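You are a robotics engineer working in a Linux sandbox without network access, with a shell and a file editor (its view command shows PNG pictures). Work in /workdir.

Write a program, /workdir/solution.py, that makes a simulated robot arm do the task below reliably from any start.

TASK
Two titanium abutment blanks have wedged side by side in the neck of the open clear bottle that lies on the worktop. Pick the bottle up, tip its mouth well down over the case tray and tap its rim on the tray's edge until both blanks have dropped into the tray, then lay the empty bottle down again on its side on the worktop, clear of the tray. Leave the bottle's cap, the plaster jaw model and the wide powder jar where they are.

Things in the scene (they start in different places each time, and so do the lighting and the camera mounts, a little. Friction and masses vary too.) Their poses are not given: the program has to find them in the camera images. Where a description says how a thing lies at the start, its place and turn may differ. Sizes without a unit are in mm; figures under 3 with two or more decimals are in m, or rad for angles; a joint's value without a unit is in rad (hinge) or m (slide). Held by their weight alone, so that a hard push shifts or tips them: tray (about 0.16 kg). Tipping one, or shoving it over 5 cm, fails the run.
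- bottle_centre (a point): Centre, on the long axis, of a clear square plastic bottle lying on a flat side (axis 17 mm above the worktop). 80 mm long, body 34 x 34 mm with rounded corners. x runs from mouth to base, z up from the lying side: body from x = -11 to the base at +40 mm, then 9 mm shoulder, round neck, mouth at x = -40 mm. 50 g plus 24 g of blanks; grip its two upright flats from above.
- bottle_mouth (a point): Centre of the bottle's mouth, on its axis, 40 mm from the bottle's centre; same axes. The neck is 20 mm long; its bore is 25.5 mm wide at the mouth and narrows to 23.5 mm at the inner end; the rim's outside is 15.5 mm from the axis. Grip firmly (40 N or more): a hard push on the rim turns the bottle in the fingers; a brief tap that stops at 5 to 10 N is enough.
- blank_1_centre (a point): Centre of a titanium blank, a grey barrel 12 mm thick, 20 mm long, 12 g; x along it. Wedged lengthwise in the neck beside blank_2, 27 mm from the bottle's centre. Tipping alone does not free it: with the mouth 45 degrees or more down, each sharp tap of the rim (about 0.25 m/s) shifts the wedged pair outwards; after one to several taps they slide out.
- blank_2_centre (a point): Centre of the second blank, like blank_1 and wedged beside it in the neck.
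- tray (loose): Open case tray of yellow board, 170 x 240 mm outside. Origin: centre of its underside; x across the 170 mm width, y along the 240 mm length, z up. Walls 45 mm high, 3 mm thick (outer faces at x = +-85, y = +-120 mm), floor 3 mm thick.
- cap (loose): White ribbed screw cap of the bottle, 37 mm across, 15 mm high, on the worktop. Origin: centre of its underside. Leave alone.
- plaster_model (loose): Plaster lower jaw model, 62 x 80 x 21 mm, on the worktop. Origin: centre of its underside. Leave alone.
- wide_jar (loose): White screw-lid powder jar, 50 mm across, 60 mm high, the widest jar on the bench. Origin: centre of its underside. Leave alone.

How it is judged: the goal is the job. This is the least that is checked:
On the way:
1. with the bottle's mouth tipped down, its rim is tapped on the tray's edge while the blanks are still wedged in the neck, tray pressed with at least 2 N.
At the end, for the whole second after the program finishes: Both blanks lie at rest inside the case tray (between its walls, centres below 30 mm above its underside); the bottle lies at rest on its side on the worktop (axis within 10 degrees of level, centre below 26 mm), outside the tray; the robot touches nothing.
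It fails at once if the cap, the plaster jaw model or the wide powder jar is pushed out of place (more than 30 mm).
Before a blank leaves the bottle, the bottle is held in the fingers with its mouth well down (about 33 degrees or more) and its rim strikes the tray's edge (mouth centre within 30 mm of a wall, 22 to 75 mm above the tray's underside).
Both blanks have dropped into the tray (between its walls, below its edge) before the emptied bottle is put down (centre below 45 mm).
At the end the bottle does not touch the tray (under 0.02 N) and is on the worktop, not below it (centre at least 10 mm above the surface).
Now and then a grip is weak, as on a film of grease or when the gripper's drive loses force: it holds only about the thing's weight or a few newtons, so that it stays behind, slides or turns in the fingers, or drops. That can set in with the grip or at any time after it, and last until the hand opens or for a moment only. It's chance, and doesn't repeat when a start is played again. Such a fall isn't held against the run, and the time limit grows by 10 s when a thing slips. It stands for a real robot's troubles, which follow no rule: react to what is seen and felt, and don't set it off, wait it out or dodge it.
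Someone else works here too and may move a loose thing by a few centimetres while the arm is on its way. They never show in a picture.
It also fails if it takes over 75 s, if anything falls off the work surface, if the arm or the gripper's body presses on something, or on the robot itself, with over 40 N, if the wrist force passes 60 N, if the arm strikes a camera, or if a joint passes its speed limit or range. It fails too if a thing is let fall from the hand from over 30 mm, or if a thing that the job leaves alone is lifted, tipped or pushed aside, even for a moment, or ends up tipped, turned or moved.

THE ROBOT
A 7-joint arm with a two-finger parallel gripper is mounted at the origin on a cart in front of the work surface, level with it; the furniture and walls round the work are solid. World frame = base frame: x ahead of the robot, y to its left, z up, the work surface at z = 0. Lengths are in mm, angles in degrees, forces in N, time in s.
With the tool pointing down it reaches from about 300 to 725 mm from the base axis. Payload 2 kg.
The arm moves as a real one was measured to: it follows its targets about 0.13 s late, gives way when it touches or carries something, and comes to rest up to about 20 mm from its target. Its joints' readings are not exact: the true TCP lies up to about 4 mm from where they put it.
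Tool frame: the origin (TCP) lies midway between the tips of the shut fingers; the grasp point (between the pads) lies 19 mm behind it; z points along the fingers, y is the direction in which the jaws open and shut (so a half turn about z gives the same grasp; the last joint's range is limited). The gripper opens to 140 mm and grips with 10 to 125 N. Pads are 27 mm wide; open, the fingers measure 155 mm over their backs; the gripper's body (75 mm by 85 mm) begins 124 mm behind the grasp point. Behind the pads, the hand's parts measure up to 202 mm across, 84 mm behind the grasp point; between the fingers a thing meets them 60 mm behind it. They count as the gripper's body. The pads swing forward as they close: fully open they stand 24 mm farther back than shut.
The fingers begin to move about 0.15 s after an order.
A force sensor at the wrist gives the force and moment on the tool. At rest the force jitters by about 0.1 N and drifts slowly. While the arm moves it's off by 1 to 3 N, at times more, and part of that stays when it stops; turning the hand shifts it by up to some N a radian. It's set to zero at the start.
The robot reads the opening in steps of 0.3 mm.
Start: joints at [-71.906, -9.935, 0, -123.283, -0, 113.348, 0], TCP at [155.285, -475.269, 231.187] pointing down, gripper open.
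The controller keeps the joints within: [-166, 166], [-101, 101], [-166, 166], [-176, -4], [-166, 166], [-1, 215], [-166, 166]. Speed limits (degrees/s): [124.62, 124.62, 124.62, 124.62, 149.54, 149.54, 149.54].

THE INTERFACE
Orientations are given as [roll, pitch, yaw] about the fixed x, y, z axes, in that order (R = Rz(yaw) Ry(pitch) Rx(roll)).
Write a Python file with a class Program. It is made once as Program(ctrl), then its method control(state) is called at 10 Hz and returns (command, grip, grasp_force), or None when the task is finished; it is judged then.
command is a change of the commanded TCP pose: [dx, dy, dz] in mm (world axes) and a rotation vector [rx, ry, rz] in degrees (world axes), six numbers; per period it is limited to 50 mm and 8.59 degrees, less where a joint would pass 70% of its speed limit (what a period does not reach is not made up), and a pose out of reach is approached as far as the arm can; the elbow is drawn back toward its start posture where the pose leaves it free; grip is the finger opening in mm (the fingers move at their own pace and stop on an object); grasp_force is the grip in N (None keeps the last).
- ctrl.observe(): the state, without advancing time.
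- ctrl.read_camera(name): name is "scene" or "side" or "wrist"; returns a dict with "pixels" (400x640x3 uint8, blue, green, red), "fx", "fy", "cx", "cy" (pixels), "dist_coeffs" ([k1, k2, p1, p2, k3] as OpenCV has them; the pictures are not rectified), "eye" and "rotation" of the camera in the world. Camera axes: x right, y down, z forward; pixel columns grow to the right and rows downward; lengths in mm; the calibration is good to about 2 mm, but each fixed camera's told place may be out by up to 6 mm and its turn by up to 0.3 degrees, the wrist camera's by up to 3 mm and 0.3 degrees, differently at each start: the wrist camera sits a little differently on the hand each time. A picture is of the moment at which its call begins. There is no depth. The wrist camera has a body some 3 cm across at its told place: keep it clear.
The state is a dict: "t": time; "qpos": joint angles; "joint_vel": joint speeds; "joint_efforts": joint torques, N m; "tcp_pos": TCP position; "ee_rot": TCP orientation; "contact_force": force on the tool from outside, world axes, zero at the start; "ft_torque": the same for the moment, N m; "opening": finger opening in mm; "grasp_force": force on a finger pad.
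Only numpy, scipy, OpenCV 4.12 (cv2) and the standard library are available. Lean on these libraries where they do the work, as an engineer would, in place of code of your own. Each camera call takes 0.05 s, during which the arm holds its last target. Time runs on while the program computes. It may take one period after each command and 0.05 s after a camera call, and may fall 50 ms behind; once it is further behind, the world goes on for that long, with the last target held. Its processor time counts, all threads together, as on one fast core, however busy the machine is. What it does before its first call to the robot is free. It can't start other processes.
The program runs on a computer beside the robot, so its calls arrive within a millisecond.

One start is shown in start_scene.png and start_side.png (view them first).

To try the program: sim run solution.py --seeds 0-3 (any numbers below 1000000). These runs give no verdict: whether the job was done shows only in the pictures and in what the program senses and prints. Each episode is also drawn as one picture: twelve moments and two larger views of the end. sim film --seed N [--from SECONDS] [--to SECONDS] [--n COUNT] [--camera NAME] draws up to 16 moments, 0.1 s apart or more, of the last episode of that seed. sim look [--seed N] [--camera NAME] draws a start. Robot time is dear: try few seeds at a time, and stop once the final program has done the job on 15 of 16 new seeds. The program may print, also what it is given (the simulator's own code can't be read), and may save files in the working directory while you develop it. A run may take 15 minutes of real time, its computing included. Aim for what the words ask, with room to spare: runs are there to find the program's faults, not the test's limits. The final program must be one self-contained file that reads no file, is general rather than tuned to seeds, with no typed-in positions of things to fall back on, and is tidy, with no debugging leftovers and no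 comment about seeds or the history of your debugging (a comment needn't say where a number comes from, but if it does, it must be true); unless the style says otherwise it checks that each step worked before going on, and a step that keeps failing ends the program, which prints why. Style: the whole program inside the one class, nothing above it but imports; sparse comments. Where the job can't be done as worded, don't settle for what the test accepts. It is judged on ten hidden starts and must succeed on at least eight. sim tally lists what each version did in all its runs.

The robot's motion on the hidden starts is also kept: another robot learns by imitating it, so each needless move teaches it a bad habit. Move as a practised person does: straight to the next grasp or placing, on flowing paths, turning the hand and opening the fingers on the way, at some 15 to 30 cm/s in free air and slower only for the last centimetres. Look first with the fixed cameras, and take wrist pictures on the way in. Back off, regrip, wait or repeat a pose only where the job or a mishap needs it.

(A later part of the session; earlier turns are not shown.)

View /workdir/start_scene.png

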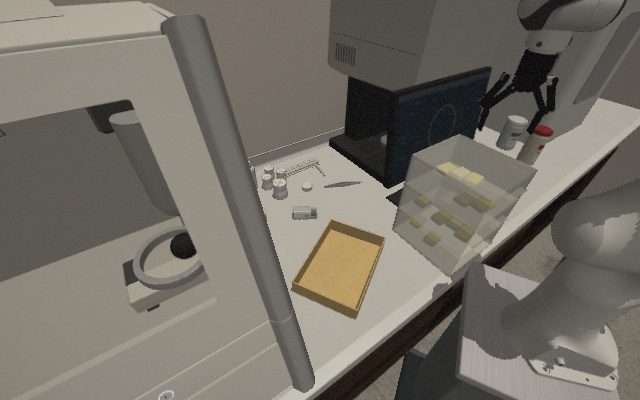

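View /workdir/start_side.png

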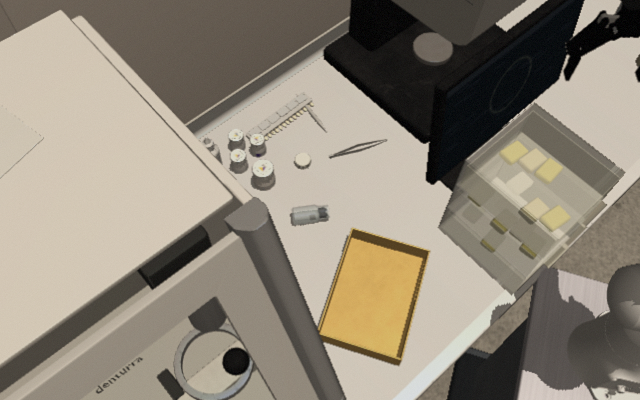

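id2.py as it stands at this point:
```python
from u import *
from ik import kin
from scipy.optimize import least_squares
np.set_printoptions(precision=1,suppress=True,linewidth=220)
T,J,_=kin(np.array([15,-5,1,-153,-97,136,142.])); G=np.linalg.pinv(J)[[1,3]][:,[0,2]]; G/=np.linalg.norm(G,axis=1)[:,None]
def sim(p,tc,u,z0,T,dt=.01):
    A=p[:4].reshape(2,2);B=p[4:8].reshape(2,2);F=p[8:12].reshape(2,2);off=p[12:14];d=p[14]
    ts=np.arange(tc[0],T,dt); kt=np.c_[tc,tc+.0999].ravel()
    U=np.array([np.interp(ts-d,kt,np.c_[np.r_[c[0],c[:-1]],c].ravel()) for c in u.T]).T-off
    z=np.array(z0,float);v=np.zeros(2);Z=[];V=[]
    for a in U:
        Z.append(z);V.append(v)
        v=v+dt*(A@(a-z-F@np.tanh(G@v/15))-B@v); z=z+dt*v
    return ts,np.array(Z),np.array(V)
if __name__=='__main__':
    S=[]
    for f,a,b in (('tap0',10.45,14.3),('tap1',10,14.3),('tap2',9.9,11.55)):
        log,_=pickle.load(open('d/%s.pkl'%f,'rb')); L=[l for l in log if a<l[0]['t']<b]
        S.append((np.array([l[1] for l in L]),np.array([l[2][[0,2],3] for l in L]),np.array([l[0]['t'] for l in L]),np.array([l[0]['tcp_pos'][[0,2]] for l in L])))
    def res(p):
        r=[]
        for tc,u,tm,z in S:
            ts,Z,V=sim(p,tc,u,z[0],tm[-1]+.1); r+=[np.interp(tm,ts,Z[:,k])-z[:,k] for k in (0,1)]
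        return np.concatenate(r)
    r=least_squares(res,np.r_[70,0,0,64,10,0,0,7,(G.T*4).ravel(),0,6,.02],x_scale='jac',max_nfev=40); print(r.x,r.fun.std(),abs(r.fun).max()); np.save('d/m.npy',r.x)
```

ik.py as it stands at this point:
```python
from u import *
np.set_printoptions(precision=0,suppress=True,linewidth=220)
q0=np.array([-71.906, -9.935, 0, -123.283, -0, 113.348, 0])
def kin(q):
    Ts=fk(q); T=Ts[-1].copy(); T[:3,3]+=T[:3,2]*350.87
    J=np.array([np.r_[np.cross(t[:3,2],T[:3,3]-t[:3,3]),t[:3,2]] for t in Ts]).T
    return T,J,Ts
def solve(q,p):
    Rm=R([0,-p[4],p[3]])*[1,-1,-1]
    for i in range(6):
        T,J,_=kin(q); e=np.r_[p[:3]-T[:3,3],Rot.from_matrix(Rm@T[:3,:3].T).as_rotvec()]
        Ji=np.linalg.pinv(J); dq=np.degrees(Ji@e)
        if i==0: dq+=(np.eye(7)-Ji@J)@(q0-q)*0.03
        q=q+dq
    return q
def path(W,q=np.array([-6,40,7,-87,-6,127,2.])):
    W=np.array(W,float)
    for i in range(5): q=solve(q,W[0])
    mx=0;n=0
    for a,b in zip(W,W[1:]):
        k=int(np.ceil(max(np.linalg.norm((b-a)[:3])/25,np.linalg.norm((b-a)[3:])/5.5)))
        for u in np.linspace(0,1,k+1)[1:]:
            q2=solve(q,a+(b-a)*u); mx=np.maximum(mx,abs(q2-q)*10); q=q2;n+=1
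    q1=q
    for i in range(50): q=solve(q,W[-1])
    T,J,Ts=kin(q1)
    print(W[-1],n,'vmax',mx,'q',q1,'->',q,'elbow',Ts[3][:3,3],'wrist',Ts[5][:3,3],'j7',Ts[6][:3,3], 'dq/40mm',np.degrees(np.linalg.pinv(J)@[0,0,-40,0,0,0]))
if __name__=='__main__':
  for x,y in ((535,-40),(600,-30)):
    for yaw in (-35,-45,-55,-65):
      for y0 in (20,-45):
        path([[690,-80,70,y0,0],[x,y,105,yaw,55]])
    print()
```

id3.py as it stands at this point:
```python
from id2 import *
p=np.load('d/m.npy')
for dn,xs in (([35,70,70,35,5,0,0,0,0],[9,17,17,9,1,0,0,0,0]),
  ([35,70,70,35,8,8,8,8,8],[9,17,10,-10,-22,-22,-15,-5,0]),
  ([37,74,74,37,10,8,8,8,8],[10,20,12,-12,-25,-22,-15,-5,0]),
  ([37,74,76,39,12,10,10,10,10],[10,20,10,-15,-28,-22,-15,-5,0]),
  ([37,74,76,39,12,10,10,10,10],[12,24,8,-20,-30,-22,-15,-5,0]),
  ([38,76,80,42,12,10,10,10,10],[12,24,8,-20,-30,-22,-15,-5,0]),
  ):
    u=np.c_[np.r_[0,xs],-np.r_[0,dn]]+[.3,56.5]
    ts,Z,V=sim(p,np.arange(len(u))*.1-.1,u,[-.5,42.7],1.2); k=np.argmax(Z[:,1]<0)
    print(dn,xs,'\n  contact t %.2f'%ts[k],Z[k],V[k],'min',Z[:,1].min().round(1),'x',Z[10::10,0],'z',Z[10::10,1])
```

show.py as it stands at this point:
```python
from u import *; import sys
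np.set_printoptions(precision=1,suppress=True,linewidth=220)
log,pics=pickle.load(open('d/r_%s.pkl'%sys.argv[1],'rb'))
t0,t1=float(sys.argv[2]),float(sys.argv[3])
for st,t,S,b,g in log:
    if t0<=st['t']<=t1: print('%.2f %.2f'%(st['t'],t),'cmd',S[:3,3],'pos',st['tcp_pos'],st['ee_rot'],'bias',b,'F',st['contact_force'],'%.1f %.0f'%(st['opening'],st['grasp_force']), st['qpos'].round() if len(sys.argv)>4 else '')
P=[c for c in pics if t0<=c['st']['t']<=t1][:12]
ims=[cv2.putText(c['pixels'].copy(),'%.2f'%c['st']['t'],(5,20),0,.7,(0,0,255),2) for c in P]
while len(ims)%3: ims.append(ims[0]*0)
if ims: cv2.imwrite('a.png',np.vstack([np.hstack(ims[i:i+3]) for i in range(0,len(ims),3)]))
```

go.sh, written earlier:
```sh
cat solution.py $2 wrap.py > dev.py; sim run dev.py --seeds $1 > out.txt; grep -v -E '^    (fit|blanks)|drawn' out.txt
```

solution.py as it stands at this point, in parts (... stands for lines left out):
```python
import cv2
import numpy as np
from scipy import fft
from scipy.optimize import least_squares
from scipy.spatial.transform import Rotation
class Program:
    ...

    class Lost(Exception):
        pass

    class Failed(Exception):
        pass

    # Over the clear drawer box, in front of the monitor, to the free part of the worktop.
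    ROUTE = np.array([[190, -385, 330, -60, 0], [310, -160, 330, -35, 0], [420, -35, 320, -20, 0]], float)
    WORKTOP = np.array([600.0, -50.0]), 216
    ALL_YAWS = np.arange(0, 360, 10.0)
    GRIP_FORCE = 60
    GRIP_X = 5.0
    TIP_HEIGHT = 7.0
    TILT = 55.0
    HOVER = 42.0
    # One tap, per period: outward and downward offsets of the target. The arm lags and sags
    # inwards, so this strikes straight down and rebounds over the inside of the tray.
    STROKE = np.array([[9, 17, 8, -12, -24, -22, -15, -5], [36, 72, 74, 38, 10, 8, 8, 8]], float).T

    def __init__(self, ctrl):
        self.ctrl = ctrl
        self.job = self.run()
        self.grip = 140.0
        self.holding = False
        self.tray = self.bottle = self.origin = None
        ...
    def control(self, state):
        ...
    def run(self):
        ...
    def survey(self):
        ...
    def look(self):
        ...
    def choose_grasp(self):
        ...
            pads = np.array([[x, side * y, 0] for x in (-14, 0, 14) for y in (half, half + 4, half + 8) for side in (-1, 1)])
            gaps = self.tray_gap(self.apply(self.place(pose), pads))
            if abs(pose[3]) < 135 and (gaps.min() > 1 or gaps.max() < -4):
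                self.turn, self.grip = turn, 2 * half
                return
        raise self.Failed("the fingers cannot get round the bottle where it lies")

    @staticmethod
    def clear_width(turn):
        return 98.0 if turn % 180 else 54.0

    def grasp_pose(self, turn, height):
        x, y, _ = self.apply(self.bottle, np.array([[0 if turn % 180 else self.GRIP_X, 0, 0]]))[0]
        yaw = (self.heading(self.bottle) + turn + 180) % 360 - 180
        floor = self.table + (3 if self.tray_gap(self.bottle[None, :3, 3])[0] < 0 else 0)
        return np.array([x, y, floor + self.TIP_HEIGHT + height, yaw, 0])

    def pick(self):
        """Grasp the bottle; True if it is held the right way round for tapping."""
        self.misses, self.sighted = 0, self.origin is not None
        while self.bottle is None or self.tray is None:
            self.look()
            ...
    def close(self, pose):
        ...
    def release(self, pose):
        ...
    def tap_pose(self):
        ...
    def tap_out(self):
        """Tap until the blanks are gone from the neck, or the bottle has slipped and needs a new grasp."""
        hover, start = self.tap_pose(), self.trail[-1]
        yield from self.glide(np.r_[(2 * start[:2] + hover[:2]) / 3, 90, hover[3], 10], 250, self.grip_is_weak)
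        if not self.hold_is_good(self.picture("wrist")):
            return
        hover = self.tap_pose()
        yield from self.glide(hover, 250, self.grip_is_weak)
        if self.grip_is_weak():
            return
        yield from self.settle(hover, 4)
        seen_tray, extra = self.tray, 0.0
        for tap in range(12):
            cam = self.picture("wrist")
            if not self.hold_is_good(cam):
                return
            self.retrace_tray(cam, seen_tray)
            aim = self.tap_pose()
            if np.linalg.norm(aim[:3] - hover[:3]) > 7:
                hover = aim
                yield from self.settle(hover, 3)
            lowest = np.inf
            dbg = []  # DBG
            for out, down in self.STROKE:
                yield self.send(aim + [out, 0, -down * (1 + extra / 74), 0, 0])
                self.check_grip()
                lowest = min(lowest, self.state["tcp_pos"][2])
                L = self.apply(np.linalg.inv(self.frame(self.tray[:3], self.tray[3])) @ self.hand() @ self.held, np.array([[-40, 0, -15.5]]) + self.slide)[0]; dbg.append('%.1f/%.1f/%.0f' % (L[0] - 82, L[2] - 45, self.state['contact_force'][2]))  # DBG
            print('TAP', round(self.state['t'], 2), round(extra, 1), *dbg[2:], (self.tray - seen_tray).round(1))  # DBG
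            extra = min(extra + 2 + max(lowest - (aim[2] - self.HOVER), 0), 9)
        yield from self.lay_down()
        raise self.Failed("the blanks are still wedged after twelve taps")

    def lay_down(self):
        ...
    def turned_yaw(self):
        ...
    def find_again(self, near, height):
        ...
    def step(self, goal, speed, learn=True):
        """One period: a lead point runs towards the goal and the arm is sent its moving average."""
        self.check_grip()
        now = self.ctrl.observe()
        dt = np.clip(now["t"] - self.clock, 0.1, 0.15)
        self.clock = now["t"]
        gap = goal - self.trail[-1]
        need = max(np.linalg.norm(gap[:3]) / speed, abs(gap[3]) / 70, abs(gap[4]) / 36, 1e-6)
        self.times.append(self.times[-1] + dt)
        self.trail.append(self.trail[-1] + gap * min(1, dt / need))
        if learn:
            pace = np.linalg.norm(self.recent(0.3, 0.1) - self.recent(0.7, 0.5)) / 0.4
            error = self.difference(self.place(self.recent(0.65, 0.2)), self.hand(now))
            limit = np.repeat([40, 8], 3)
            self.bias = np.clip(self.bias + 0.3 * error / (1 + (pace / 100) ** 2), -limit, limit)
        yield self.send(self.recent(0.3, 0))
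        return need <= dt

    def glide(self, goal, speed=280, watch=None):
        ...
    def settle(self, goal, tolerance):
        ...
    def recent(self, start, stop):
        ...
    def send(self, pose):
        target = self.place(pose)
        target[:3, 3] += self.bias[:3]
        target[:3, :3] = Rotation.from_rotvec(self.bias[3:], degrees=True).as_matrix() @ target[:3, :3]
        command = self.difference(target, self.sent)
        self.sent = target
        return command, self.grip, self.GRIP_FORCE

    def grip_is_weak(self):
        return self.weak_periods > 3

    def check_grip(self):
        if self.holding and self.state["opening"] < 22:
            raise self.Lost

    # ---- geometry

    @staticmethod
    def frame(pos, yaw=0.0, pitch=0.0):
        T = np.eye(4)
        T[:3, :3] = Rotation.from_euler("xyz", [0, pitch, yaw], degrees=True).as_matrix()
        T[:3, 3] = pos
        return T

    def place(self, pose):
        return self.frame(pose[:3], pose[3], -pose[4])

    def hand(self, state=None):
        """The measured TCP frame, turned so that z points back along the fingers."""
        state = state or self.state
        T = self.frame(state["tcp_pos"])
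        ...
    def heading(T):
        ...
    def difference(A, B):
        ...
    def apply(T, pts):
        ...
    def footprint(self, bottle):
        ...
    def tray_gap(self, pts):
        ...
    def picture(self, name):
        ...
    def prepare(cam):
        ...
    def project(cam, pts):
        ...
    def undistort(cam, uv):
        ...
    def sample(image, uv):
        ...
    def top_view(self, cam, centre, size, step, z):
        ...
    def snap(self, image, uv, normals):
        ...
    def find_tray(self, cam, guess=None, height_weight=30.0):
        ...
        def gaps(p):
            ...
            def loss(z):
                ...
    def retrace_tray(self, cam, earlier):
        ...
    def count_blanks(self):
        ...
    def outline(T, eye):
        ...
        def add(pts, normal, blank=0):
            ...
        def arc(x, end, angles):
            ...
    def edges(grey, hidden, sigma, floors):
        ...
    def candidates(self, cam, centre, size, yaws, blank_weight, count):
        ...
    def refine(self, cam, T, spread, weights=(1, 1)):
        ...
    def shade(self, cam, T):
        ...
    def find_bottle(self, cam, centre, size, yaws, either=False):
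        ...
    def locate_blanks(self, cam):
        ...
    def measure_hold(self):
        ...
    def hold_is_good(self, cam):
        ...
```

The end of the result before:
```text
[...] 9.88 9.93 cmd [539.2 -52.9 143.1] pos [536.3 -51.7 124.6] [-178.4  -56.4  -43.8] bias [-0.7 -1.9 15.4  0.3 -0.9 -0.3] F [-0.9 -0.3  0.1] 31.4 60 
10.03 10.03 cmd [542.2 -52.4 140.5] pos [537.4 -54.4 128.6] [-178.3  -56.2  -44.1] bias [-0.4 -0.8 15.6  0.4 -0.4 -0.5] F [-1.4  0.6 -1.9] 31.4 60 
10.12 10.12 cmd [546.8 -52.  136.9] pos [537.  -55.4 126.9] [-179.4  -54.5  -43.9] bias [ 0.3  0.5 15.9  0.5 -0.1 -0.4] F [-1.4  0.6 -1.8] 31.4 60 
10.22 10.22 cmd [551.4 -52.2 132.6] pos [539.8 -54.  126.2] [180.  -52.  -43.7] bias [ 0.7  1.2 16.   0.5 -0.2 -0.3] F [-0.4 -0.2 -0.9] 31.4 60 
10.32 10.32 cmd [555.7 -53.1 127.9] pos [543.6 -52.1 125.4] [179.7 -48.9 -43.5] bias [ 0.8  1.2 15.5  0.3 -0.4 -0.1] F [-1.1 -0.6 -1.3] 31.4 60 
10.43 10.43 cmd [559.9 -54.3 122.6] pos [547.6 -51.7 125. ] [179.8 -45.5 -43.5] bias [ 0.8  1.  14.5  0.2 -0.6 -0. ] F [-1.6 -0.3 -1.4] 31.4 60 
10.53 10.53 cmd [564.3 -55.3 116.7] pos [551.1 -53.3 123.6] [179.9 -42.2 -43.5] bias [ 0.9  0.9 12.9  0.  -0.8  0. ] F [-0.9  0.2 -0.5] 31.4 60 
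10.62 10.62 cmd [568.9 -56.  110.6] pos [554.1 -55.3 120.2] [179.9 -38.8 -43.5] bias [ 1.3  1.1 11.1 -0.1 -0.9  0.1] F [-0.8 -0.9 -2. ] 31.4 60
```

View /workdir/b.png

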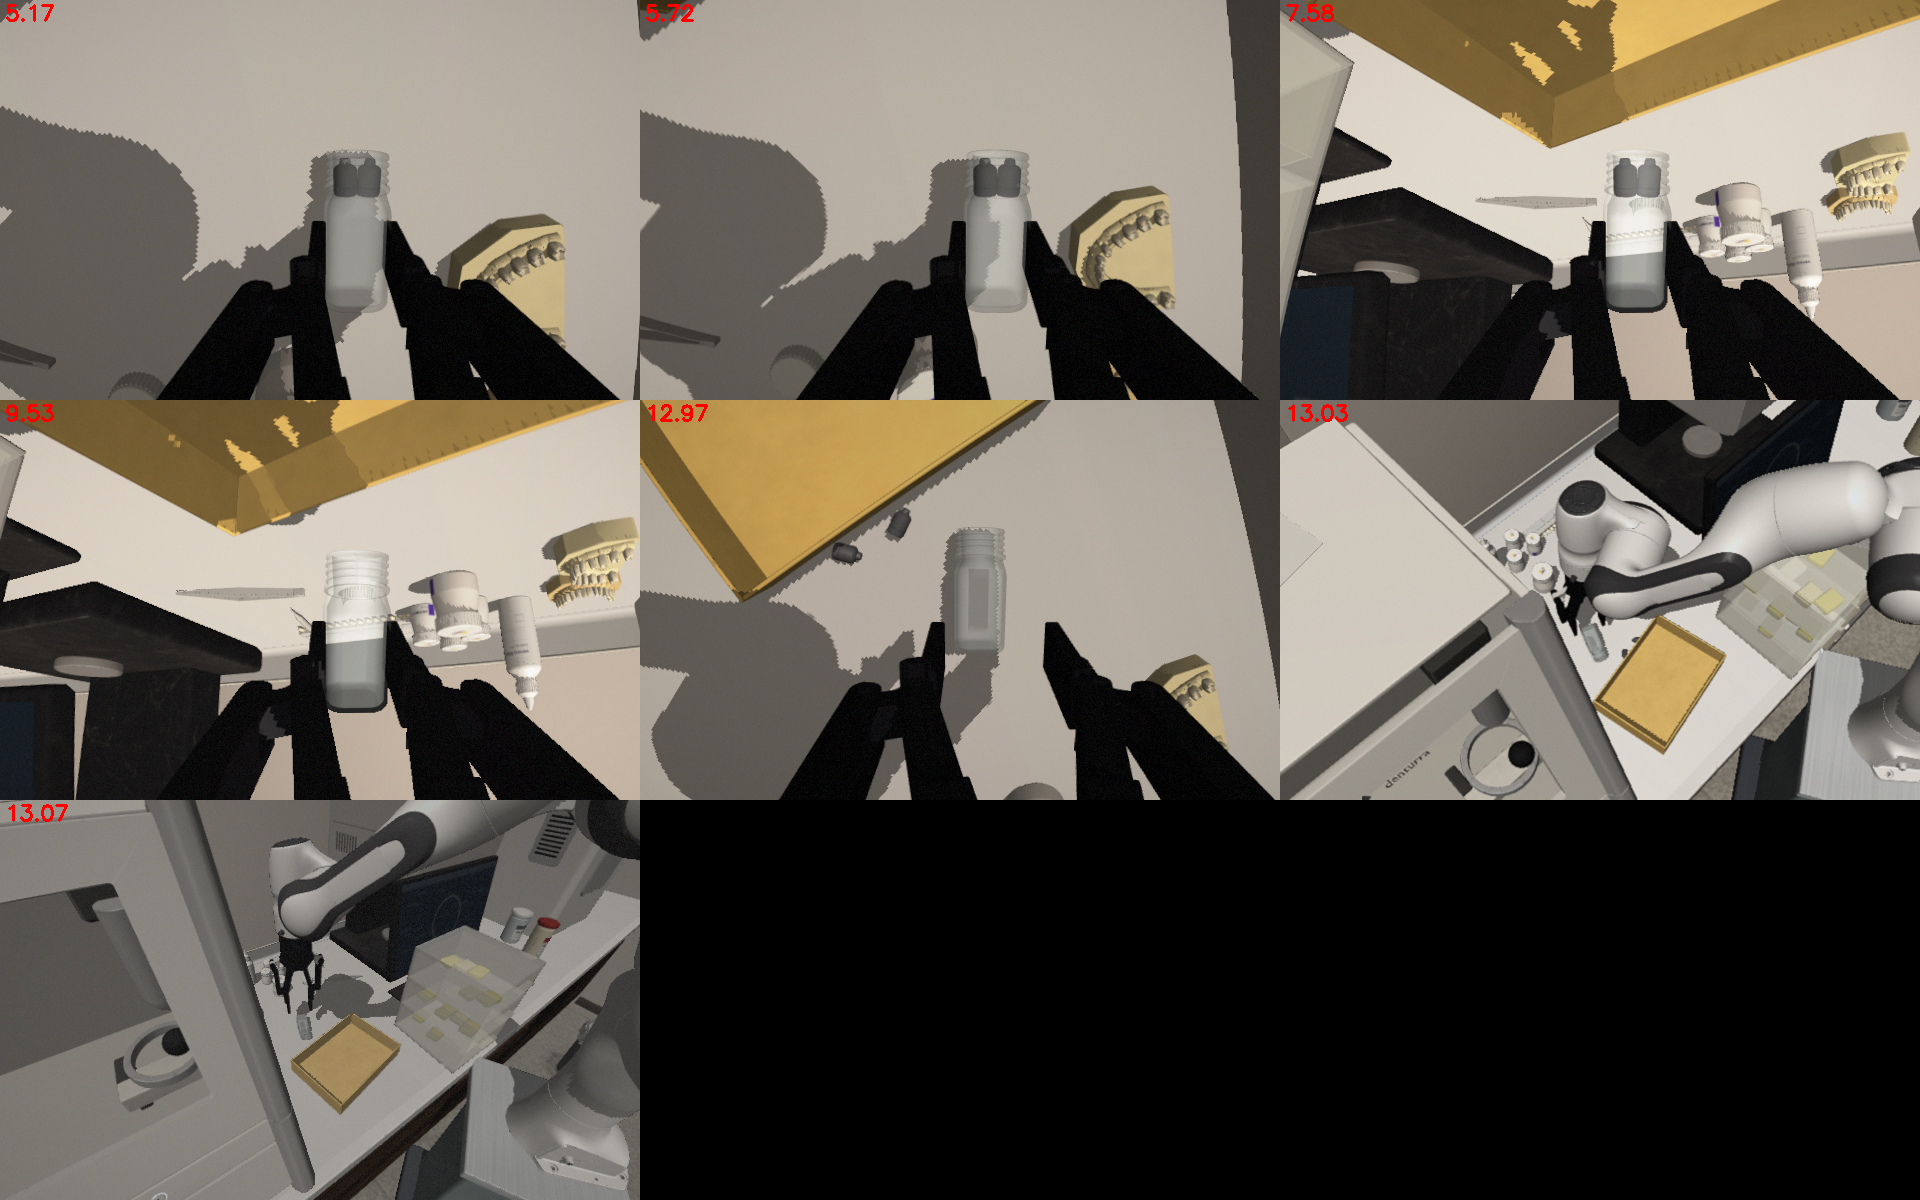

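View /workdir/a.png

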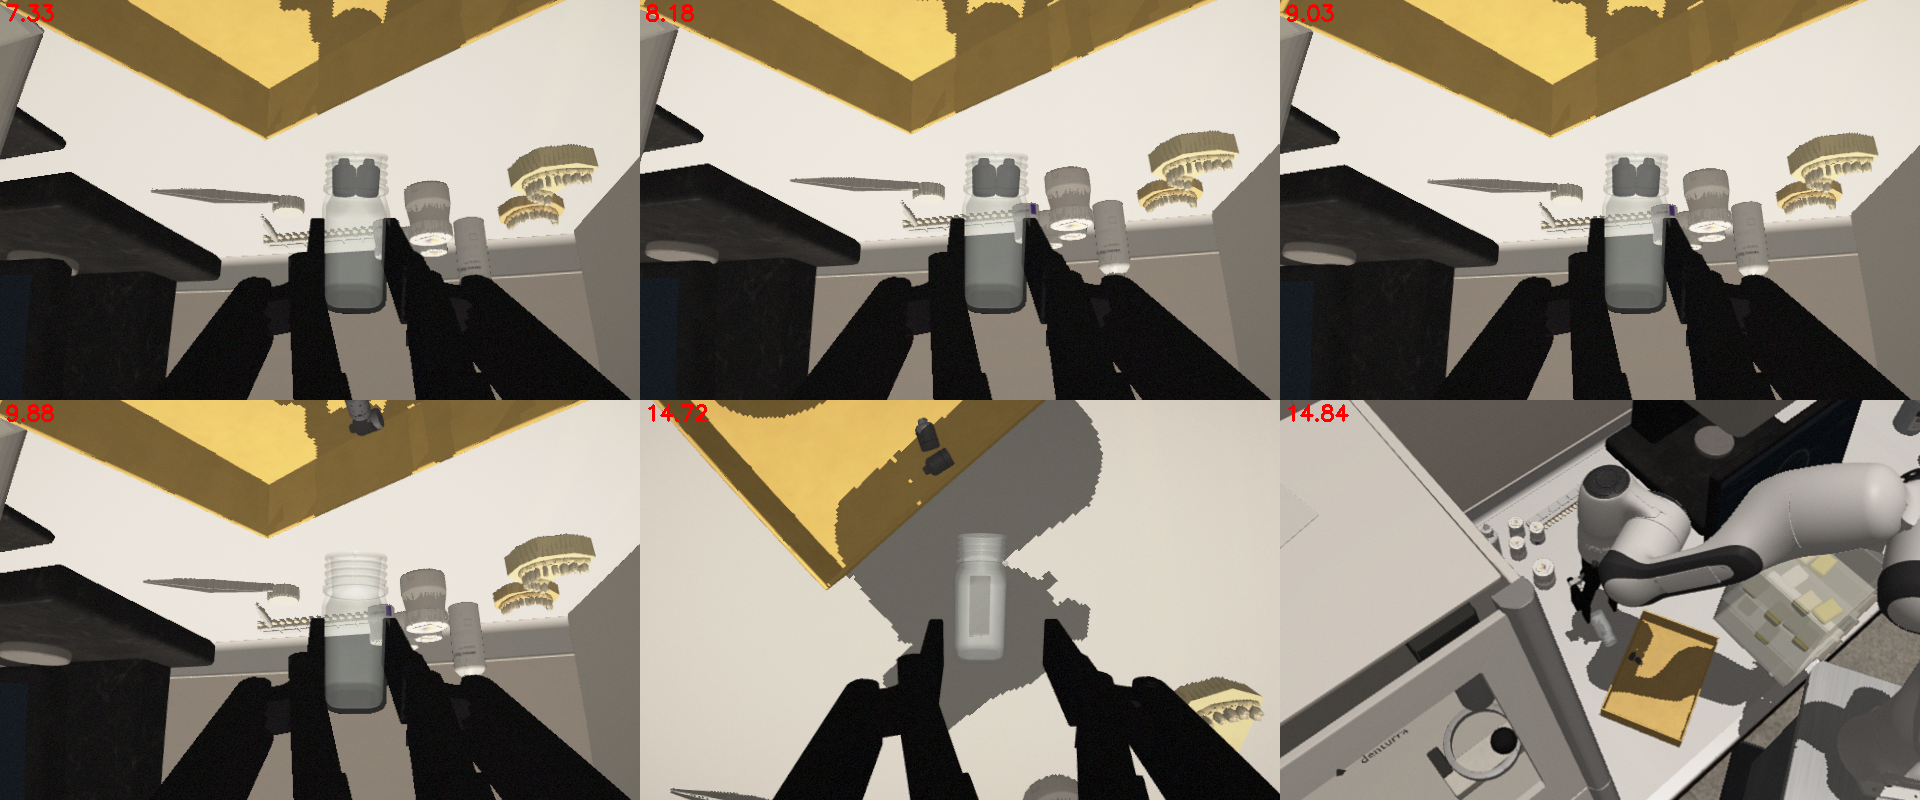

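```bash
cd /workdir; cat > id3.py <<'E'
from id2 import *
from ik import solve
p=np.load('d/m.npy')
Js=[]
for pose in ([515,-60,100,-42,55],[515,-20,100,-42,55],[530,-40,100,-52,55],[590,-20,100,-52,55]):
    q=np.array([15,-5,1,-153,-97,136,142.])
    for i in range(8): q=solve(q,np.array(pose,float))
    Ji=np.degrees(np.linalg.pinv(kin(q)[1]))[:,[0,2]]; Js.append(Ji/np.array([8.72]*4+[10.47]*3)[:,None]); print(q,(Ji*100).T.ravel())
for dn,xs in (([36,72,74,38,10,8,8,8],[9,17,8,-12,-24,-22,-15,-5]),
  ([32,64,80,50,22,8,8,8],[8,16,16,4,-12,-24,-20,-5]),
  ([33,66,76,44,16,8,8,8],[6,14,12,2,-14,-26,-20,-5]),
  ([34,68,72,40,14,8,8,8],[4,10,10,2,-16,-28,-20,-5]),
  ([34,68,76,44,18,8,8,8],[4,10,10,2,-16,-28,-20,-5]),
  ([35,70,76,42,16,8,8,8],[2,6,10,4,-14,-28,-20,-5]),
  ([35,70,74,40,16,8,8,8],[2,6,6,0,-20,-30,-20,-5]),
  ):
    u=np.c_[np.r_[0,xs],-np.r_[0,dn]]; use=[abs(np.diff(u,axis=0)@J.T).max().round(2) for J in Js]; u=u+[.3,56.5]
    ts,Z,V=sim(p,np.arange(len(u))*.1-.1,u,[-.5,42.7],1.); k=np.argmax(Z[:,1]<0)
    print(dn,xs,*use,'\n  contact t %.2f'%ts[k],Z[k],V[k],'min',Z[:,1].min().round(1),'x',Z[10::10,0],'z',Z[10::10,1])
E
python3 id3.py
```

```text
[   4.3   -6.4    8.3 -157.3 -101.4  137.8  144.8] [ -2.3  14.8  -2.   16.8  -2.4   0.3  -3.1  -0.3 -19.2  -1.1  -3.7  15.6   6.1 -21.3]
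[   7.5   -4.8   12.2 -155.6  -94.4  134.5  143.8] [ -3.3  14.1  -2.9  16.2  -4.4   0.3  -3.3   0.1 -18.8  -0.9  -3.6  15.2   5.  -20.3]
[   7.7    1.4   12.3 -148.1  -84.8  128.2  141.9] [ -2.5  13.1  -2.6  16.3  -3.   -0.   -4.6  -0.1 -16.6   0.2  -3.1  12.5   1.7 -17.1]
[   8.8    9.9   11.3 -136.9  -83.6  126.6  138.5] [ -1.8  12.3  -2.3  16.9  -1.1   0.2  -6.2  -0.8 -14.2   1.   -2.6  10.4   0.5 -14.2]
[36, 72, 74, 38, 10, 8, 8, 8] [9, 17, 8, -12, -24, -22, -15, -5] 1.13 1.1 0.99 0.87 
  contact t 0.37 [ 1.2 -0.7] [ -33.4 -225.9] min -13.8 x [ 0.5  1.6  1.6  2.5 -0.3 -6.3 -8.6 -8.7 -6.3 -2.5] z [ 44.1  45.1  36.7  15.6  -6.6 -13.6  -0.7  19.   35.3  42.5]
[32, 64, 80, 50, 22, 8, 8, 8] [8, 16, 16, 4, -12, -24, -20, -5] 0.89 0.86 0.77 0.68 
  contact t 0.39 [ 2.7 -0.8] [ -10.9 -202.7] min -12.3 x [ 0.5  1.6  1.4  2.4  2.6 -0.6 -1.3 -4.3 -5.3 -2. ] z [ 44.1  45.2  38.   18.8  -2.7 -12.3  -1.9  14.5  27.2  36.5]
[33, 66, 76, 44, 16, 8, 8, 8] [6, 14, 12, 2, -14, -26, -20, -5] 0.89 0.86 0.77 0.68 
  contact t 0.38 [ 0.8 -0.5] [ -14.8 -212.3] min -11.8 x [ 0.5  1.5  0.8  1.3  0.4 -2.2 -2.6 -5.6 -6.4 -2.8] z [ 44.1  45.2  38.   17.7  -4.4 -11.4   2.   18.2  29.5  37.5]
[34, 68, 72, 40, 14, 8, 8, 8] [4, 10, 10, 2, -16, -28, -20, -5] 0.88 0.85 0.76 0.68 
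  contact t 0.37 [-1.1 -0.3] [ -12.1 -218.5] min -11.8 x [ 0.5  1.5  0.2 -0.4 -1.6 -3.  -3.5 -6.8 -7.3 -3.5] z [ 44.1  45.1  38.1  16.3  -6.1 -10.7   4.   19.5  30.   37.7]
[34, 68, 76, 44, 18, 8, 8, 8] [4, 10, 10, 2, -16, -28, -20, -5] 0.88 0.85 0.76 0.68 
  contact t 0.37 [-1.  -0.9] [ -12.3 -230.5] min -14.1 x [ 0.5  1.5  0.2 -0.4 -1.6 -3.5 -3.9 -7.1 -7.4 -3.4] z [ 44.1  45.1  38.1  16.3  -7.1 -13.4   0.5  16.7  28.9  37.6]
[35, 70, 76, 42, 16, 8, 8, 8] [2, 6, 10, 4, -14, -28, -20, -5] 0.88 0.85 0.76 0.68 
  contact t 0.36 [-2.5 -0.5] [  -5.2 -245.3] min -15.0 x [ 0.5  1.5 -0.4 -2.  -2.9 -3.6 -3.3 -6.5 -7.  -3.2] z [ 44.1  45.1  38.1  15.2  -8.8 -14.    1.2  18.2  29.6  37.6]
[35, 70, 74, 40, 16, 8, 8, 8] [2, 6, 6, 0, -20, -30, -20, -5] 0.87 0.84 0.76 0.67 
  contact t 0.36 [-3.3 -0.7] [ -19.1 -252.5] min -15.2 x [ 0.5  1.5 -0.4 -2.1 -4.2 -5.6 -6.3 -9.4 -9.  -4.4] z [ 44.1  45.1  38.1  15.2  -9.4 -13.9   1.6  17.8  30.1  38.7]
```

```bash
cd /workdir; python3 - <<'E'
s=open('solution.py').read()
def rep(a,b):
    global s
    assert s.count(a)==1,(s.count(a),a); s=s.replace(a,b)
rep("[[9, 17, 8, -12, -24, -22, -15, -5], [36, 72, 74, 38, 10, 8, 8, 8]], float).T\n","""[[4, 10, 10, 2, -16, -28, -20, -5], [34, 68, 76, 44, 18, 8, 8, 8]], float).T
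    # The target's lead over the tipped hand. Fixed, since joint friction makes a learnt one depend on the way in.
    TAP_BIAS = np.array([0, 0, 14, 0, -1.8, 0])
""")
rep("""        if learn:
""","""        if self.holding and goal[4] == self.TILT:
            self.bias += 0.15 * (self.TAP_BIAS - self.bias)
        elif learn:
""")
rep("0.1, 0.15)","0.1, 0.1 if self.holding else 0.15)")
open('solution.py','w').write(s)
E
cat > cal.py <<'E'

P0=Program
class Program(P0):
    def tap_out(self):
        for x,y,yaw in ((515,-60,-42),(540,-20,-43),(570,-60,-52),(590,-10,-52),(530,-80,-50),(550,-35,-48)):
            hover=np.array([x,y,87+42+22,yaw,55.])
            yield from self.glide(np.array([x+60,y+(x%20-8)*4,125,yaw,25]),250)
            yield from self.glide(hover,250)
            for _ in range(5): yield from self.step(hover,100)
            self.bias=self.TAP_BIAS*1.
            for k in range(2):
                self.picture('wrist'); S=[]
                for out,down in self.STROKE:
                    yield self.send(hover+[out,0,-down,0,0])
                    S.append(self.apply(self.hand()@self.held,np.array([[-40,0,-15.5]]))[0]-self.apply(self.place(hover)@self.held,np.array([[-40,0,-15.5]]))[0]+[0,0,42])
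                S=np.array(S); u=S[2,2]/(S[2,2]-S[3,2])
                print('CAL',hover[[0,1,3]],k,'at contact',(S[2]+u*(S[3]-S[2]))[:2].round(1),'z',S[:,2].round(1),'x',S[:,0].round(1))
        raise self.Failed('cal')
E
sh go.sh 1 cal.py
```

```text
seed 1: ran (30.7 s, 0.15 s of it while the program computed)
  peaks (forces smoothed over 0.04 s; joint_speed as a share of its limit): {'wrist_N': 6.02, 'joint_speed': 0.72}
  printed:
    held [-7.4 -1.   6.5] [ 0.00307175 -0.1156736  -1.35058789]
    CAL [515. -60. -42.] 0 at contact [ 7.4 -5.8] z [ 37.   31.5  11.1 -13.3 -19.3  -6.9  14.4  33.2] x [ 8.9 11.9 10.5  3.7  1.1 -0.  -0.3  1.4]
    CAL [515. -60. -42.] 1 at contact [ 4.2 -2.7] z [ 42.1  33.6  13.7 -10.1 -16.7  -5.8  14.6  32.9] x [ 4.2  4.8  5.9  2.9  1.9  0.1 -0.4  1.2]
    CAL [540. -20. -43.] 0 at contact [ 8.9 -0.1] z [ 36.4  30.4  10.  -14.5 -19.9  -6.6  15.2  33.7] x [ 9.6 12.5 11.6  4.8  2.3  1.6  0.9  1.9]
    CAL [540. -20. -43.] 1 at contact [ 4.4 -2.2] z [ 42.1  33.3  12.2 -12.  -18.   -6.   14.9  33.1] x [4.5 4.7 5.9 3.  2.6 1.5 0.7 1.8]
    CAL [570. -60. -52.] 0 at contact [8.8 0.5] z [ 36.1  29.6   9.  -14.8 -19.4  -5.5  15.7  33.2] x [10.5 12.3 11.2  4.9  3.3  4.4  3.6  3.5]
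    CAL [570. -60. -52.] 1 at contact [3.5 0.2] z [ 40.9  31.   10.4 -12.7 -17.8  -5.2  15.4  32.6] x [5.7 3.9 4.4 2.4 3.1 3.8 3.1 3.3]
    CAL [590. -10. -52.] 0 at contact [ 8.8 -1. ] z [ 36.2  29.5   8.8 -14.9 -19.1  -4.7  16.7  33.8] x [10.5 11.6 10.9  5.1  3.7  5.6  4.4  3.9]
    CAL [590. -10. -52.] 1 at contact [ 3.1 -2. ] z [ 41.3  31.    9.6 -13.2 -17.7  -4.4  16.5  33.4] x [5.9 3.6 3.8 2.1 3.2 4.9 4.  3.8]
    CAL [530. -80. -50.] 0 at contact [8.5 1.4] z [ 37.5  31.4  10.3 -14.2 -19.5  -6.5  14.8  32.7] x [ 9.  12.1 11.3  4.6  2.4  2.2  1.7  2.4]
    CAL [530. -80. -50.] 1 at contact [4.2 2.1] z [ 41.   31.9  11.5 -11.9 -17.7  -5.8  14.8  32.6] x [5.  4.4 5.5 2.9 2.8 2.  1.3 2.1]
    CAL [550. -35. -48.] 0 at contact [9.2 1.5] z [ 36.3  29.9   9.1 -15.3 -20.3  -6.9  14.5  32.4] x [ 9.9 12.4 11.6  5.   2.8  3.   2.2  2.8]
    CAL [550. -35. -48.] 1 at contact [4.1 0.6] z [ 40.4  31.1  10.5 -13.  -18.5  -6.4  14.2  31.9] x [5.3 4.3 5.2 2.7 2.9 2.6 1.9 2.6]
    Stopped: cal
    tag 4391
1 run
```

```bash
cd /workdir; cat > clip.py <<'E'
from ik import *; import sys
np.set_printoptions(precision=2,suppress=True,linewidth=220)
lim=np.array([8.72]*4+[10.47]*3)
for tag in sys.argv[1:]:
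  log,_=pickle.load(open('d/r_%s.pkl'%tag,'rb')); q=q0.copy(); out=[]
  for a,b in zip(log,log[1:]):
    d=np.r_[b[2][:3,3]-a[2][:3,3],Rot.from_matrix(b[2][:3,:3]@a[2][:3,:3].T).as_rotvec()]
    S=b[2]; q1=q
    for i in range(3):
        T,J,_=kin(q1); e=np.r_[S[:3,3]-T[:3,3],Rot.from_matrix((S[:3,:3]*[1,-1,-1])@T[:3,:3].T).as_rotvec()]; Ji=np.linalg.pinv(J)
        q1=q1+np.degrees(Ji@e)+(i==0)*(np.eye(7)-Ji@J)@(q0-q1)*.02
    use=abs(q1-q)/lim; q=q1
    e=abs(np.degrees(np.linalg.pinv(kin(b[0]['qpos']+.25*b[0]['joint_vel'])[1])@d))/lim
    v=abs(b[0]['joint_vel'])/lim*.1
    if use.max()>.88 or np.linalg.norm(d[:3])>45 or np.linalg.norm(d[3:])>.14: out.append('%.2f j%d %.2f est %.2f (%.0fmm %.1fdeg)'%(b[0]['t'],use.argmax()+1,use.max(),e.max(),np.linalg.norm(d[:3]),np.degrees(np.linalg.norm(d[3:]))))
  print(tag,*out,sep='\n  ')
E
python3 clip.py 4391 4215 4441 4211; python3 show.py 4391 7.4 10.2 | cut -c1-150
```

```text
4391
  3.05 j2 1.03 est 0.84 (42mm 2.4deg)
  3.40 j2 0.96 est 0.86 (42mm 2.4deg)
  5.80 j4 0.98 est 1.12 (19mm 5.6deg)
  5.90 j4 1.10 est 1.24 (24mm 7.2deg)
  6.00 j4 0.95 est 1.03 (24mm 7.1deg)
  6.20 j7 0.99 est 1.35 (23mm 7.0deg)
  6.30 j7 0.99 est 1.30 (19mm 6.1deg)
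  7.70 j7 1.12 est 0.83 (33mm 0.2deg)
  7.85 j2 1.37 est 0.79 (35mm 0.0deg)
  8.05 j2 1.83 est 0.86 (33mm 0.0deg)
  8.15 j2 1.06 est 0.85 (32mm 0.0deg)
  8.55 j3 0.96 est 0.70 (28mm 0.0deg)
  8.70 j3 1.28 est 0.81 (35mm 0.0deg)
  8.90 j2 1.49 est 0.84 (33mm 0.0deg)
  9.00 j3 1.07 est 0.84 (32mm 0.0deg)
  11.70 j3 1.11 est 0.64 (34mm 0.3deg)
  11.85 j2 2.91 est 0.71 (35mm 0.0deg)
  12.05 j1 2.92 est 0.77 (33mm 0.0deg)
  12.15 j2 1.11 est 0.77 (32mm 0.0deg)
  12.55 j2 0.94 est 0.62 (28mm 0.0deg)
  12.70 j2 1.32 est 0.73 (35mm 0.0deg)
  12.90 j2 1.40 est 0.76 (33mm 0.0deg)
  13.00 j2 1.39 est 0.76 (32mm 0.0deg)
  15.70 j2 0.93 est 0.56 (34mm 0.3deg)
  15.85 j2 1.02 est 0.63 (35mm 0.0deg)
  16.05 j2 0.99 est 0.69 (33mm 0.0deg)
  16.15 j2 1.18 est 0.70 (32mm 0.0deg)
  16.55 j2 0.95 est 0.55 (28mm 0.0deg)
  16.70 j2 1.08 est 0.64 (35mm 0.0deg)
  16.90 j2 1.03 est 0.68 (33mm 0.0deg)
  17.00 j2 1.27 est 0.70 (32mm 0.0deg)
  20.15 j2 0.99 est 0.66 (32mm 0.0deg)
  21.00 j2 1.00 est 0.66 (32mm 0.0deg)
  23.70 j2 1.01 est 0.66 (35mm 0.3deg)
  23.85 j2 1.57 est 0.71 (35mm 0.0deg)
  24.05 j2 1.83 est 0.77 (33mm 0.0deg)
  24.15 j2 1.46 est 0.77 (32mm 0.0deg)
  24.55 j3 0.97 est 0.62 (28mm 0.0deg)
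  24.70 j2 2.38 est 0.73 (35mm 0.0deg)
  24.90 j2 2.21 est 0.77 (33mm 0.0deg)
  25.00 j2 1.42 est 0.77 (32mm 0.0deg)
  27.70 j2 1.16 est 0.60 (34mm 0.3deg)
  27.85 j2 1.75 est 0.67 (35mm 0.0deg)
  28.05 j2 1.74 est 0.73 (33mm 0.0deg)
  28.15 j2 2.10 est 0.74 (32mm 0.0deg)
  28.55 j3 1.37 est 0.58 (28mm 0.0deg)
  28.70 j1 2.32 est 0.68 (35mm 0.0deg)
  28.90 j1 1.74 est 0.72 (33mm 0.0deg)
  29.00 j1 2.40 est 0.73 (32mm 0.0deg)
4215
  2.98 j2 1.03 est 0.86 (42mm 4.1deg)
  3.33 j2 0.96 est 0.87 (42mm 4.1deg)
  6.53 j7 0.97 est 1.01 (11mm 7.6deg)
  8.72 j2 1.09 est 0.95 (41mm 0.0deg)
4441
  2.96 j2 1.12 est 0.89 (42mm 1.7deg)
  3.31 j2 0.94 est 0.87 (42mm 1.8deg)
  5.72 j4 1.29 est 1.54 (32mm 6.3deg)
  8.72 j2 0.96 est 0.76 (37mm 0.0deg)
  8.82 j2 0.92 est 0.76 (37mm 0.0deg)
  9.03 j2 1.15 est 0.93 (41mm 0.0deg)
  9.12 j2 0.91 est 0.66 (30mm 0.0deg)
4211
  2.92 j2 1.05 est 0.85 (42mm 1.4deg)
  3.27 j2 0.93 est 0.85 (42mm 1.7deg)
  5.58 j4 1.04 est 1.18 (25mm 6.0deg)
  7.33 j2 1.09 est 0.83 (37mm 0.0deg)
  7.47 j2 1.14 est 0.84 (37mm 0.0deg)
  7.67 j2 1.46 est 1.06 (41mm 0.0deg)
  7.78 j2 1.08 est 0.78 (30mm 0.0deg)
  8.18 j2 1.10 est 0.82 (32mm 0.1deg)
  8.32 j2 1.23 est 0.89 (38mm 0.0deg)
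  8.53 j2 1.58 est 1.05 (42mm 0.0deg)
  8.62 j2 1.16 est 0.78 (31mm 0.0deg)
  9.03 j2 1.17 est 0.82 (33mm 0.4deg)
  9.18 j2 1.36 est 0.90 (39mm 0.0deg)
  9.38 j2 1.75 est 1.06 (43mm 0.0deg)
  9.47 j2 1.26 est 0.76 (32mm 0.0deg)
7.40 7.40 cmd [514.3 -59.7 163.9] pos [531.9 -50.1 138.2] [177.  -49.2 -36.9] bias [-0.7  0.3 12.9  0.  -1.5  0.1] F [-1.6  2.4 -0.1] 31.4 60 
7.50 7.50 cmd [514.4 -59.7 164. ] pos [527.5 -52.8 140.1] [176.8 -50.6 -36.9] bias [-0.6  0.3 13.   0.  -1.6  0. ] F [-1.4  2.6  0.6] 31.4 60 
7.60 7.60 cmd [514.5 -59.8 164.2] pos [525.5 -55.1 141.7] [176.7 -51.3 -36.9] bias [-0.5  0.2 13.2  0.  -1.6  0. ] F [-1.2  2.8 -0.2] 31.4 60 
7.70 7.75 cmd [519. -60. 131.] pos [525.4 -56.5 143.3] [176.7 -51.6 -37. ] bias [ 0.   0.  14.   0.  -1.8  0. ] F [-0.9  2.4  0.4] 31.4 60 
7.85 7.85 cmd [525. -60.  97.] pos [526.9 -57.8 145. ] [176.8 -52.3 -36.9] bias [ 0.   0.  14.   0.  -1.8  0. ] F [-1.1  4.   1.9] 31.4 60 
7.95 7.95 cmd [525. -60.  89.] pos [528.8 -61.  140.1] [177.7 -53.9 -37.4] bias [ 0.   0.  14.   0.  -1.8  0. ] F [0.1 3.3 3.7] 31.4 60 
8.05 8.05 cmd [517. -60. 121.] pos [527.  -64.4 119.9] [178.  -54.4 -37.8] bias [ 0.   0.  14.   0.  -1.8  0. ] F [-2.5  4.  -1. ] 31.4 60 
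8.15 8.15 cmd [499. -60. 147.] pos [521.  -65.3  95. ] [177.  -53.3 -37.5] bias [ 0.   0.  14.   0.  -1.8  0. ] F [-0.8  0.9 -3.3] 31.4 60 
8.25 8.25 cmd [487. -60. 157.] pos [519.1 -63.8  88.7] [176.3 -52.4 -37.3] bias [ 0.   0.  14.   0.  -1.8  0. ] F [-1.4  2.8 -2.6] 31.4 60 
8.35 8.35 cmd [495. -60. 157.] pos [518.1 -61.8 101. ] [175.8 -52.2 -37.2] bias [ 0.   0.  14.   0.  -1.8  0. ] F [-0.8  3.1 -1.1] 31.4 60 
8.45 8.45 cmd [510. -60. 157.] pos [517.4 -58.5 122.6] [176.3 -52.9 -37.2] bias [ 0.   0.  14.   0.  -1.8  0. ] F [0.5 3.4 0.7] 31.4 60 
8.55 8.60 cmd [519. -60. 131.] pos [518.1 -57.4 141.9] [177.4 -54.2 -37.5] bias [ 0.   0.  14.   0.  -1.8  0. ] F [-2.5  4.   1.4] 31.4 60 
8.70 8.70 cmd [525. -60.  97.] pos [520.2 -59.6 151.1] [178.1 -54.9 -38.1] bias [ 0.   0.  14.   0.  -1.8  0. ] F [-0.9  2.5  1.4] 31.4 60 
8.80 8.80 cmd [525. -60.  89.] pos [521.  -59.9 142.6] [178.  -55.  -37.6] bias [ 0.   0.  14.   0.  -1.8  0. ] F [-0.8  2.4  2.6] 31.4 60 
8.90 8.90 cmd [517. -60. 121.] pos [522.  -61.1 122.7] [178.2 -55.  -37.7] bias [ 0.   0.  14.   0.  -1.8  0. ] F [-2.3  1.6 -1.4] 31.4 60 
9.00 9.00 cmd [499. -60. 147.] pos [519.9 -62.   98.5] [177.2 -53.7 -37.4] bias [ 0.   0.  14.   0.  -1.8  0. ] F [-1.6  1.9 -3.9] 31.4 60 
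9.10 9.10 cmd [487. -60. 157.] pos [519.7 -62.3  91.5] [176.4 -52.8 -37.2] bias [ 0.   0.  14.   0.  -1.8  0. ] F [-0.   2.  -2.6] 31.4 60 
9.20 9.20 cmd [495. -60. 157.] pos [518.2 -62.  102.2] [175.7 -52.4 -37.1] bias [ 0.   0.  14.   0.  -1.8  0. ] F [ 1.   3.  -0.1] 31.4 60 
9.30 9.30 cmd [510. -60. 157.] pos [517.2 -59.3 122.8] [176.2 -53.  -37.2] bias [ 0.   0.  14.   0.  -1.8  0. ] F [0.2 4.  1. ] 31.4 60 
9.40 9.40 cmd [516.4 -60.4 167.1] pos [517.9 -58.  141.6] [177.3 -54.2 -37.5] bias [-0.8 -0.6 16.8  0.2 -2.3 -0.7] F [-2.5  3.7  0.6] 31.4 60 
9.50 9.50 cmd [519.8 -60.2 165.4] pos [520.4 -59.1 151.6] [178.1 -54.8 -38.1] bias [-2.4 -0.8 16.6  0.4 -2.5 -1.4] F [-1.7  3.   0.4] 31.4 60 
9.60 9.60 cmd [526.5 -59.  162. ] pos [521.8 -61.2 153.9] [178.4 -54.1 -39.1] bias [-3.8 -0.5 15.7  0.6 -2.7 -1.9] F [-1.7  3.4  0.6] 31.4 60 
9.70 9.70 cmd [535.8 -57.6 157.5] pos [524.  -61.7 155.2] [179.  -52.7 -40.2] bias [-4.7  0.  14.3  0.6 -2.9 -2.1] F [-0.9  2.7  0.4] 31.4 60 
9.80 9.80 cmd [545.8 -56.3 153. ] pos [527.3 -60.5 155.5] [179.7 -50.3 -41.3] bias [-4.9  0.3 13.   0.6 -3.  -2.2] F [-1.5  2.2  1.6] 31.4 60 
9.90 9.90 cmd [556.1 -55.3 148.6] pos [532.7 -58.6 154.7] [-179.7  -47.3  -42.1] bias [-4.8  0.4 11.6  0.4 -3.1 -2.2] F [-1.6  2.5  0.2] 31.4 60 
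10.00 10.00 cmd [566.6 -54.4 144.1] pos [540.5 -57.2 152.7] [-179.4  -43.9  -42.6] bias [-4.5  0.3 10.3  0.3 -3.2 -2.3] F [-0.2  3.2  0.4] 31.4 60 
10.10 10.10 cmd [577.3 -53.4 139.7] pos [549.6 -56.5 149.1] [-179.2  -40.3  -42.9] bias [-4.   0.4  9.   0.1 -3.3 -2.3] F [0.8 2.4 0.6] 31.4 60 
10.20 10.20 cmd [586.6 -52.5 136. ] pos [559.4 -56.  144.2] [-179.1  -36.6  -43.1] bias [-3.5  0.4  7.9 -0.1 -3.3 -2.3] F [-0.4  2.7  1.9] 31.4 60
```

```bash
cd /workdir; python3 - <<'E'
s=open('solution.py').read()
def rep(a,b):
    global s
    assert s.count(a)==1,(s.count(a),a); s=s.replace(a,b)
rep("""        command = self.difference(target, self.sent)
        self.sent = target
        return command, self.grip, self.GRIP_FORCE
""","""        command = self.difference(target, self.sent)
        # The controller drops what exceeds its limits, so that part is kept for the next period.
        turns = np.abs(self.joints_for(target) - self.joints_for(self.sent))
        command /= max(1, np.linalg.norm(command[:3]) / 49, np.linalg.norm(command[3:]) / 8.4, *turns / self.JOINT_STEP)
        self.sent = self.moved(self.sent, command)
        return command, self.grip, self.GRIP_FORCE

    def joints_for(self, target):
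        q = self.state["qpos"].copy()
        for _ in range(3):
            T, axes = np.eye(4), []
            for angle, (a, d, twist) in zip(np.radians(q), self.LINKS):
                c, s, ct, st = np.cos(angle), np.sin(angle), np.cos(np.radians(twist)), np.sin(np.radians(twist))
                T = T @ [[c, -s, 0, a], [s * ct, c * ct, -st, -st * d], [s * st, c * st, ct, ct * d], [0, 0, 0, 1]]
                axes.append(T[:3, 2:].T)
            z, origin = np.swapaxes(axes, 0, 1)
            jacobian = np.hstack([np.radians(np.cross(z, T[:3, 3] - origin)), z]).T
            q += np.linalg.lstsq(jacobian, self.difference(target, T * [1, -1, -1, 1]), rcond=None)[0]
        return q
""")
rep("""        target = self.place(pose)
        target[:3, 3] += self.bias[:3]
        target[:3, :3] = Rotation.from_rotvec(self.bias[3:], degrees=True).as_matrix() @ target[:3, :3]
""","""        target = self.moved(self.place(pose), self.bias)
""")
rep("""    @staticmethod
    def apply(""","""    @staticmethod
    def moved(T, change):
        T = T.copy()
        T[:3, 3] += change[:3]
        T[:3, :3] = Rotation.from_rotvec(change[3:], degrees=True).as_matrix() @ T[:3, :3]
        return T

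    @staticmethod
    def apply(""")
rep("""    # Over the clear""","""    # Modified Denavit-Hartenberg a, d and twist of each joint, the last one up to the TCP.
    LINKS = ((0, 333, 0), (0, 0, -90), (0, 316, 90), (82.5, 0, 90), (-82.5, 384, -90), (0, 0, 90), (88, 350.9, 90))
    JOINT_STEP = 0.065 * np.repeat([124.62, 149.54], [4, 3])
    # Over the clear""")
rep("hover[3], 10], 250,","hover[3], 10], 200,")
open('solution.py','w').write(s)
E
cat > cal.py <<'E'

P0=Program
class Program(P0):
    def tap_out(self):
        for x,y,yaw,moves in ((530,-40,-43,[(0,0),(0,0),(20,-10),(-22,8),(3,0)]),(575,-55,-52,[(0,0),(0,0),(5,22),(-15,-20),(-4,0)])):
            hover=np.array([x,y,87+42+22,yaw,55.])
            yield from self.glide(np.array([x+100,y-30,112,yaw,10]),200)
            yield from self.glide(hover,250)
            for k,m in enumerate(moves):
                hover[:2]+=m
                if k==0 or np.hypot(*m)>7:
                    yield from self.glide(hover,150)
                    for _ in range(5): yield from self.step(hover,100)
                self.picture('wrist'); S=[]; e=self.state['tcp_pos']-hover[:3]
                for out,down in self.STROKE:
                    yield self.send(hover+[out,0,-down,0,0])
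                    S.append(self.apply(self.hand()@self.held,np.array([[-40,0,-15.5]]))[0]-self.apply(self.place(hover)@self.held,np.array([[-40,0,-15.5]]))[0]+[0,0,42])
                S=np.array(S); u=S[2,2]/(S[2,2]-S[3,2])
                print('CAL',m,'start',e.round(1),'at contact',(S[2]+u*(S[3]-S[2]))[:2].round(1),'z',S[2:,2].round(1),'x',S[2:,0].round(1),self.state['ee_rot'].round(1))
        raise self.Failed('cal')
E
sh go.sh 1 cal.py
```

```text
seed 1: ran (23.92 s, 0.07 s of it while the program computed)
  peaks (forces smoothed over 0.04 s; joint_speed as a share of its limit): {'wrist_N': 5.87, 'joint_speed': 0.58}
  printed:
    held [-7.4 -1.   6.5] [ 0.22299384 -0.08013833 -1.55559582]
    CAL (0, 0) start [-0.2  1.7 -1.2] at contact [-1.3 -4.8] z [ 15.7  -8.8 -14.9  -2.   19.9  38.7] x [ 3.  -3.7 -6.4 -7.7 -8.4 -6.9] [-178.6  -56.6  -44.1]
    CAL (0, 0) start [-8.2  2.3 -2.8] at contact [-4.5 -2.6] z [ 18.1  -5.8 -12.3  -0.6  20.1  38.4] x [-2.2 -5.2 -6.  -7.6 -8.5 -6.9] [-178.7  -56.6  -44.1]
    CAL (20, -10) start [-8.5 -1.9 13.5] at contact [-5.2 -0.7] z [ 17.9  -7.4 -13.5  -1.   20.3  38.7] x [-3.2 -6.  -5.9 -6.5 -7.3 -6.3] [-178.4  -56.6  -44.3]
    CAL (-22, 8) start [ 7.4 -0.2  3.2] at contact [-0.6 -3.6] z [ 15.6  -8.4 -14.1  -1.3  20.1  38.7] x [ 4.  -3.  -5.8 -7.  -7.8 -6.5] [-178.4  -56.4  -44.4]
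    CAL (3, 0) start [-10.8   0.1  -2.9] at contact [-4.6 -0.1] z [ 19.   -4.8 -11.5  -0.1  20.4  38.5] x [-2.8 -5.  -5.5 -7.1 -8.  -6.6] [-178.6  -56.5  -44.3]
    CAL (0, 0) start [ 2.   2.1 -1.4] at contact [-0.2 -1.6] z [ 13.9  -9.8 -14.6  -1.   20.   37.3] x [ 3.4 -2.7 -4.3 -3.  -4.  -4.1] [-177.   -55.9  -54. ]
    CAL (0, 0) start [-5.4  1.7 -4.3] at contact [-4.6 -1. ] z [ 15.2  -7.5 -12.6  -0.3  19.9  37. ] x [-3.4 -5.3 -4.5 -3.7 -4.6 -4.4] [-177.1  -56.   -54. ]
    CAL (5, 22) start [-1.8 -1.7 11.3] at contact [-5. -4.] z [ 14.9  -9.3 -14.5  -1.   20.3  37.7] x [-3.6 -5.9 -4.8 -3.7 -4.6 -4.5] [-176.9  -56.   -54.1]
    CAL (-15, -20) start [4.  1.2 4.1] at contact [-0.8 -1.7] z [ 16.4  -7.  -11.8   1.1  21.4  38.5] x [ 3.5 -2.6 -4.5 -3.8 -4.9 -4.9] [-177.2  -56.2  -54.1]
    CAL (-4, 0) start [-2.3  0.8 -3. ] at contact [-4.3 -1.8] z [ 16.4  -6.1 -11.    1.   20.9  38. ] x [-2.  -5.1 -5.  -4.7 -5.5 -5.1] [-177.2  -56.1  -54. ]
    Stopped: cal
    tag 4391
1 run
```

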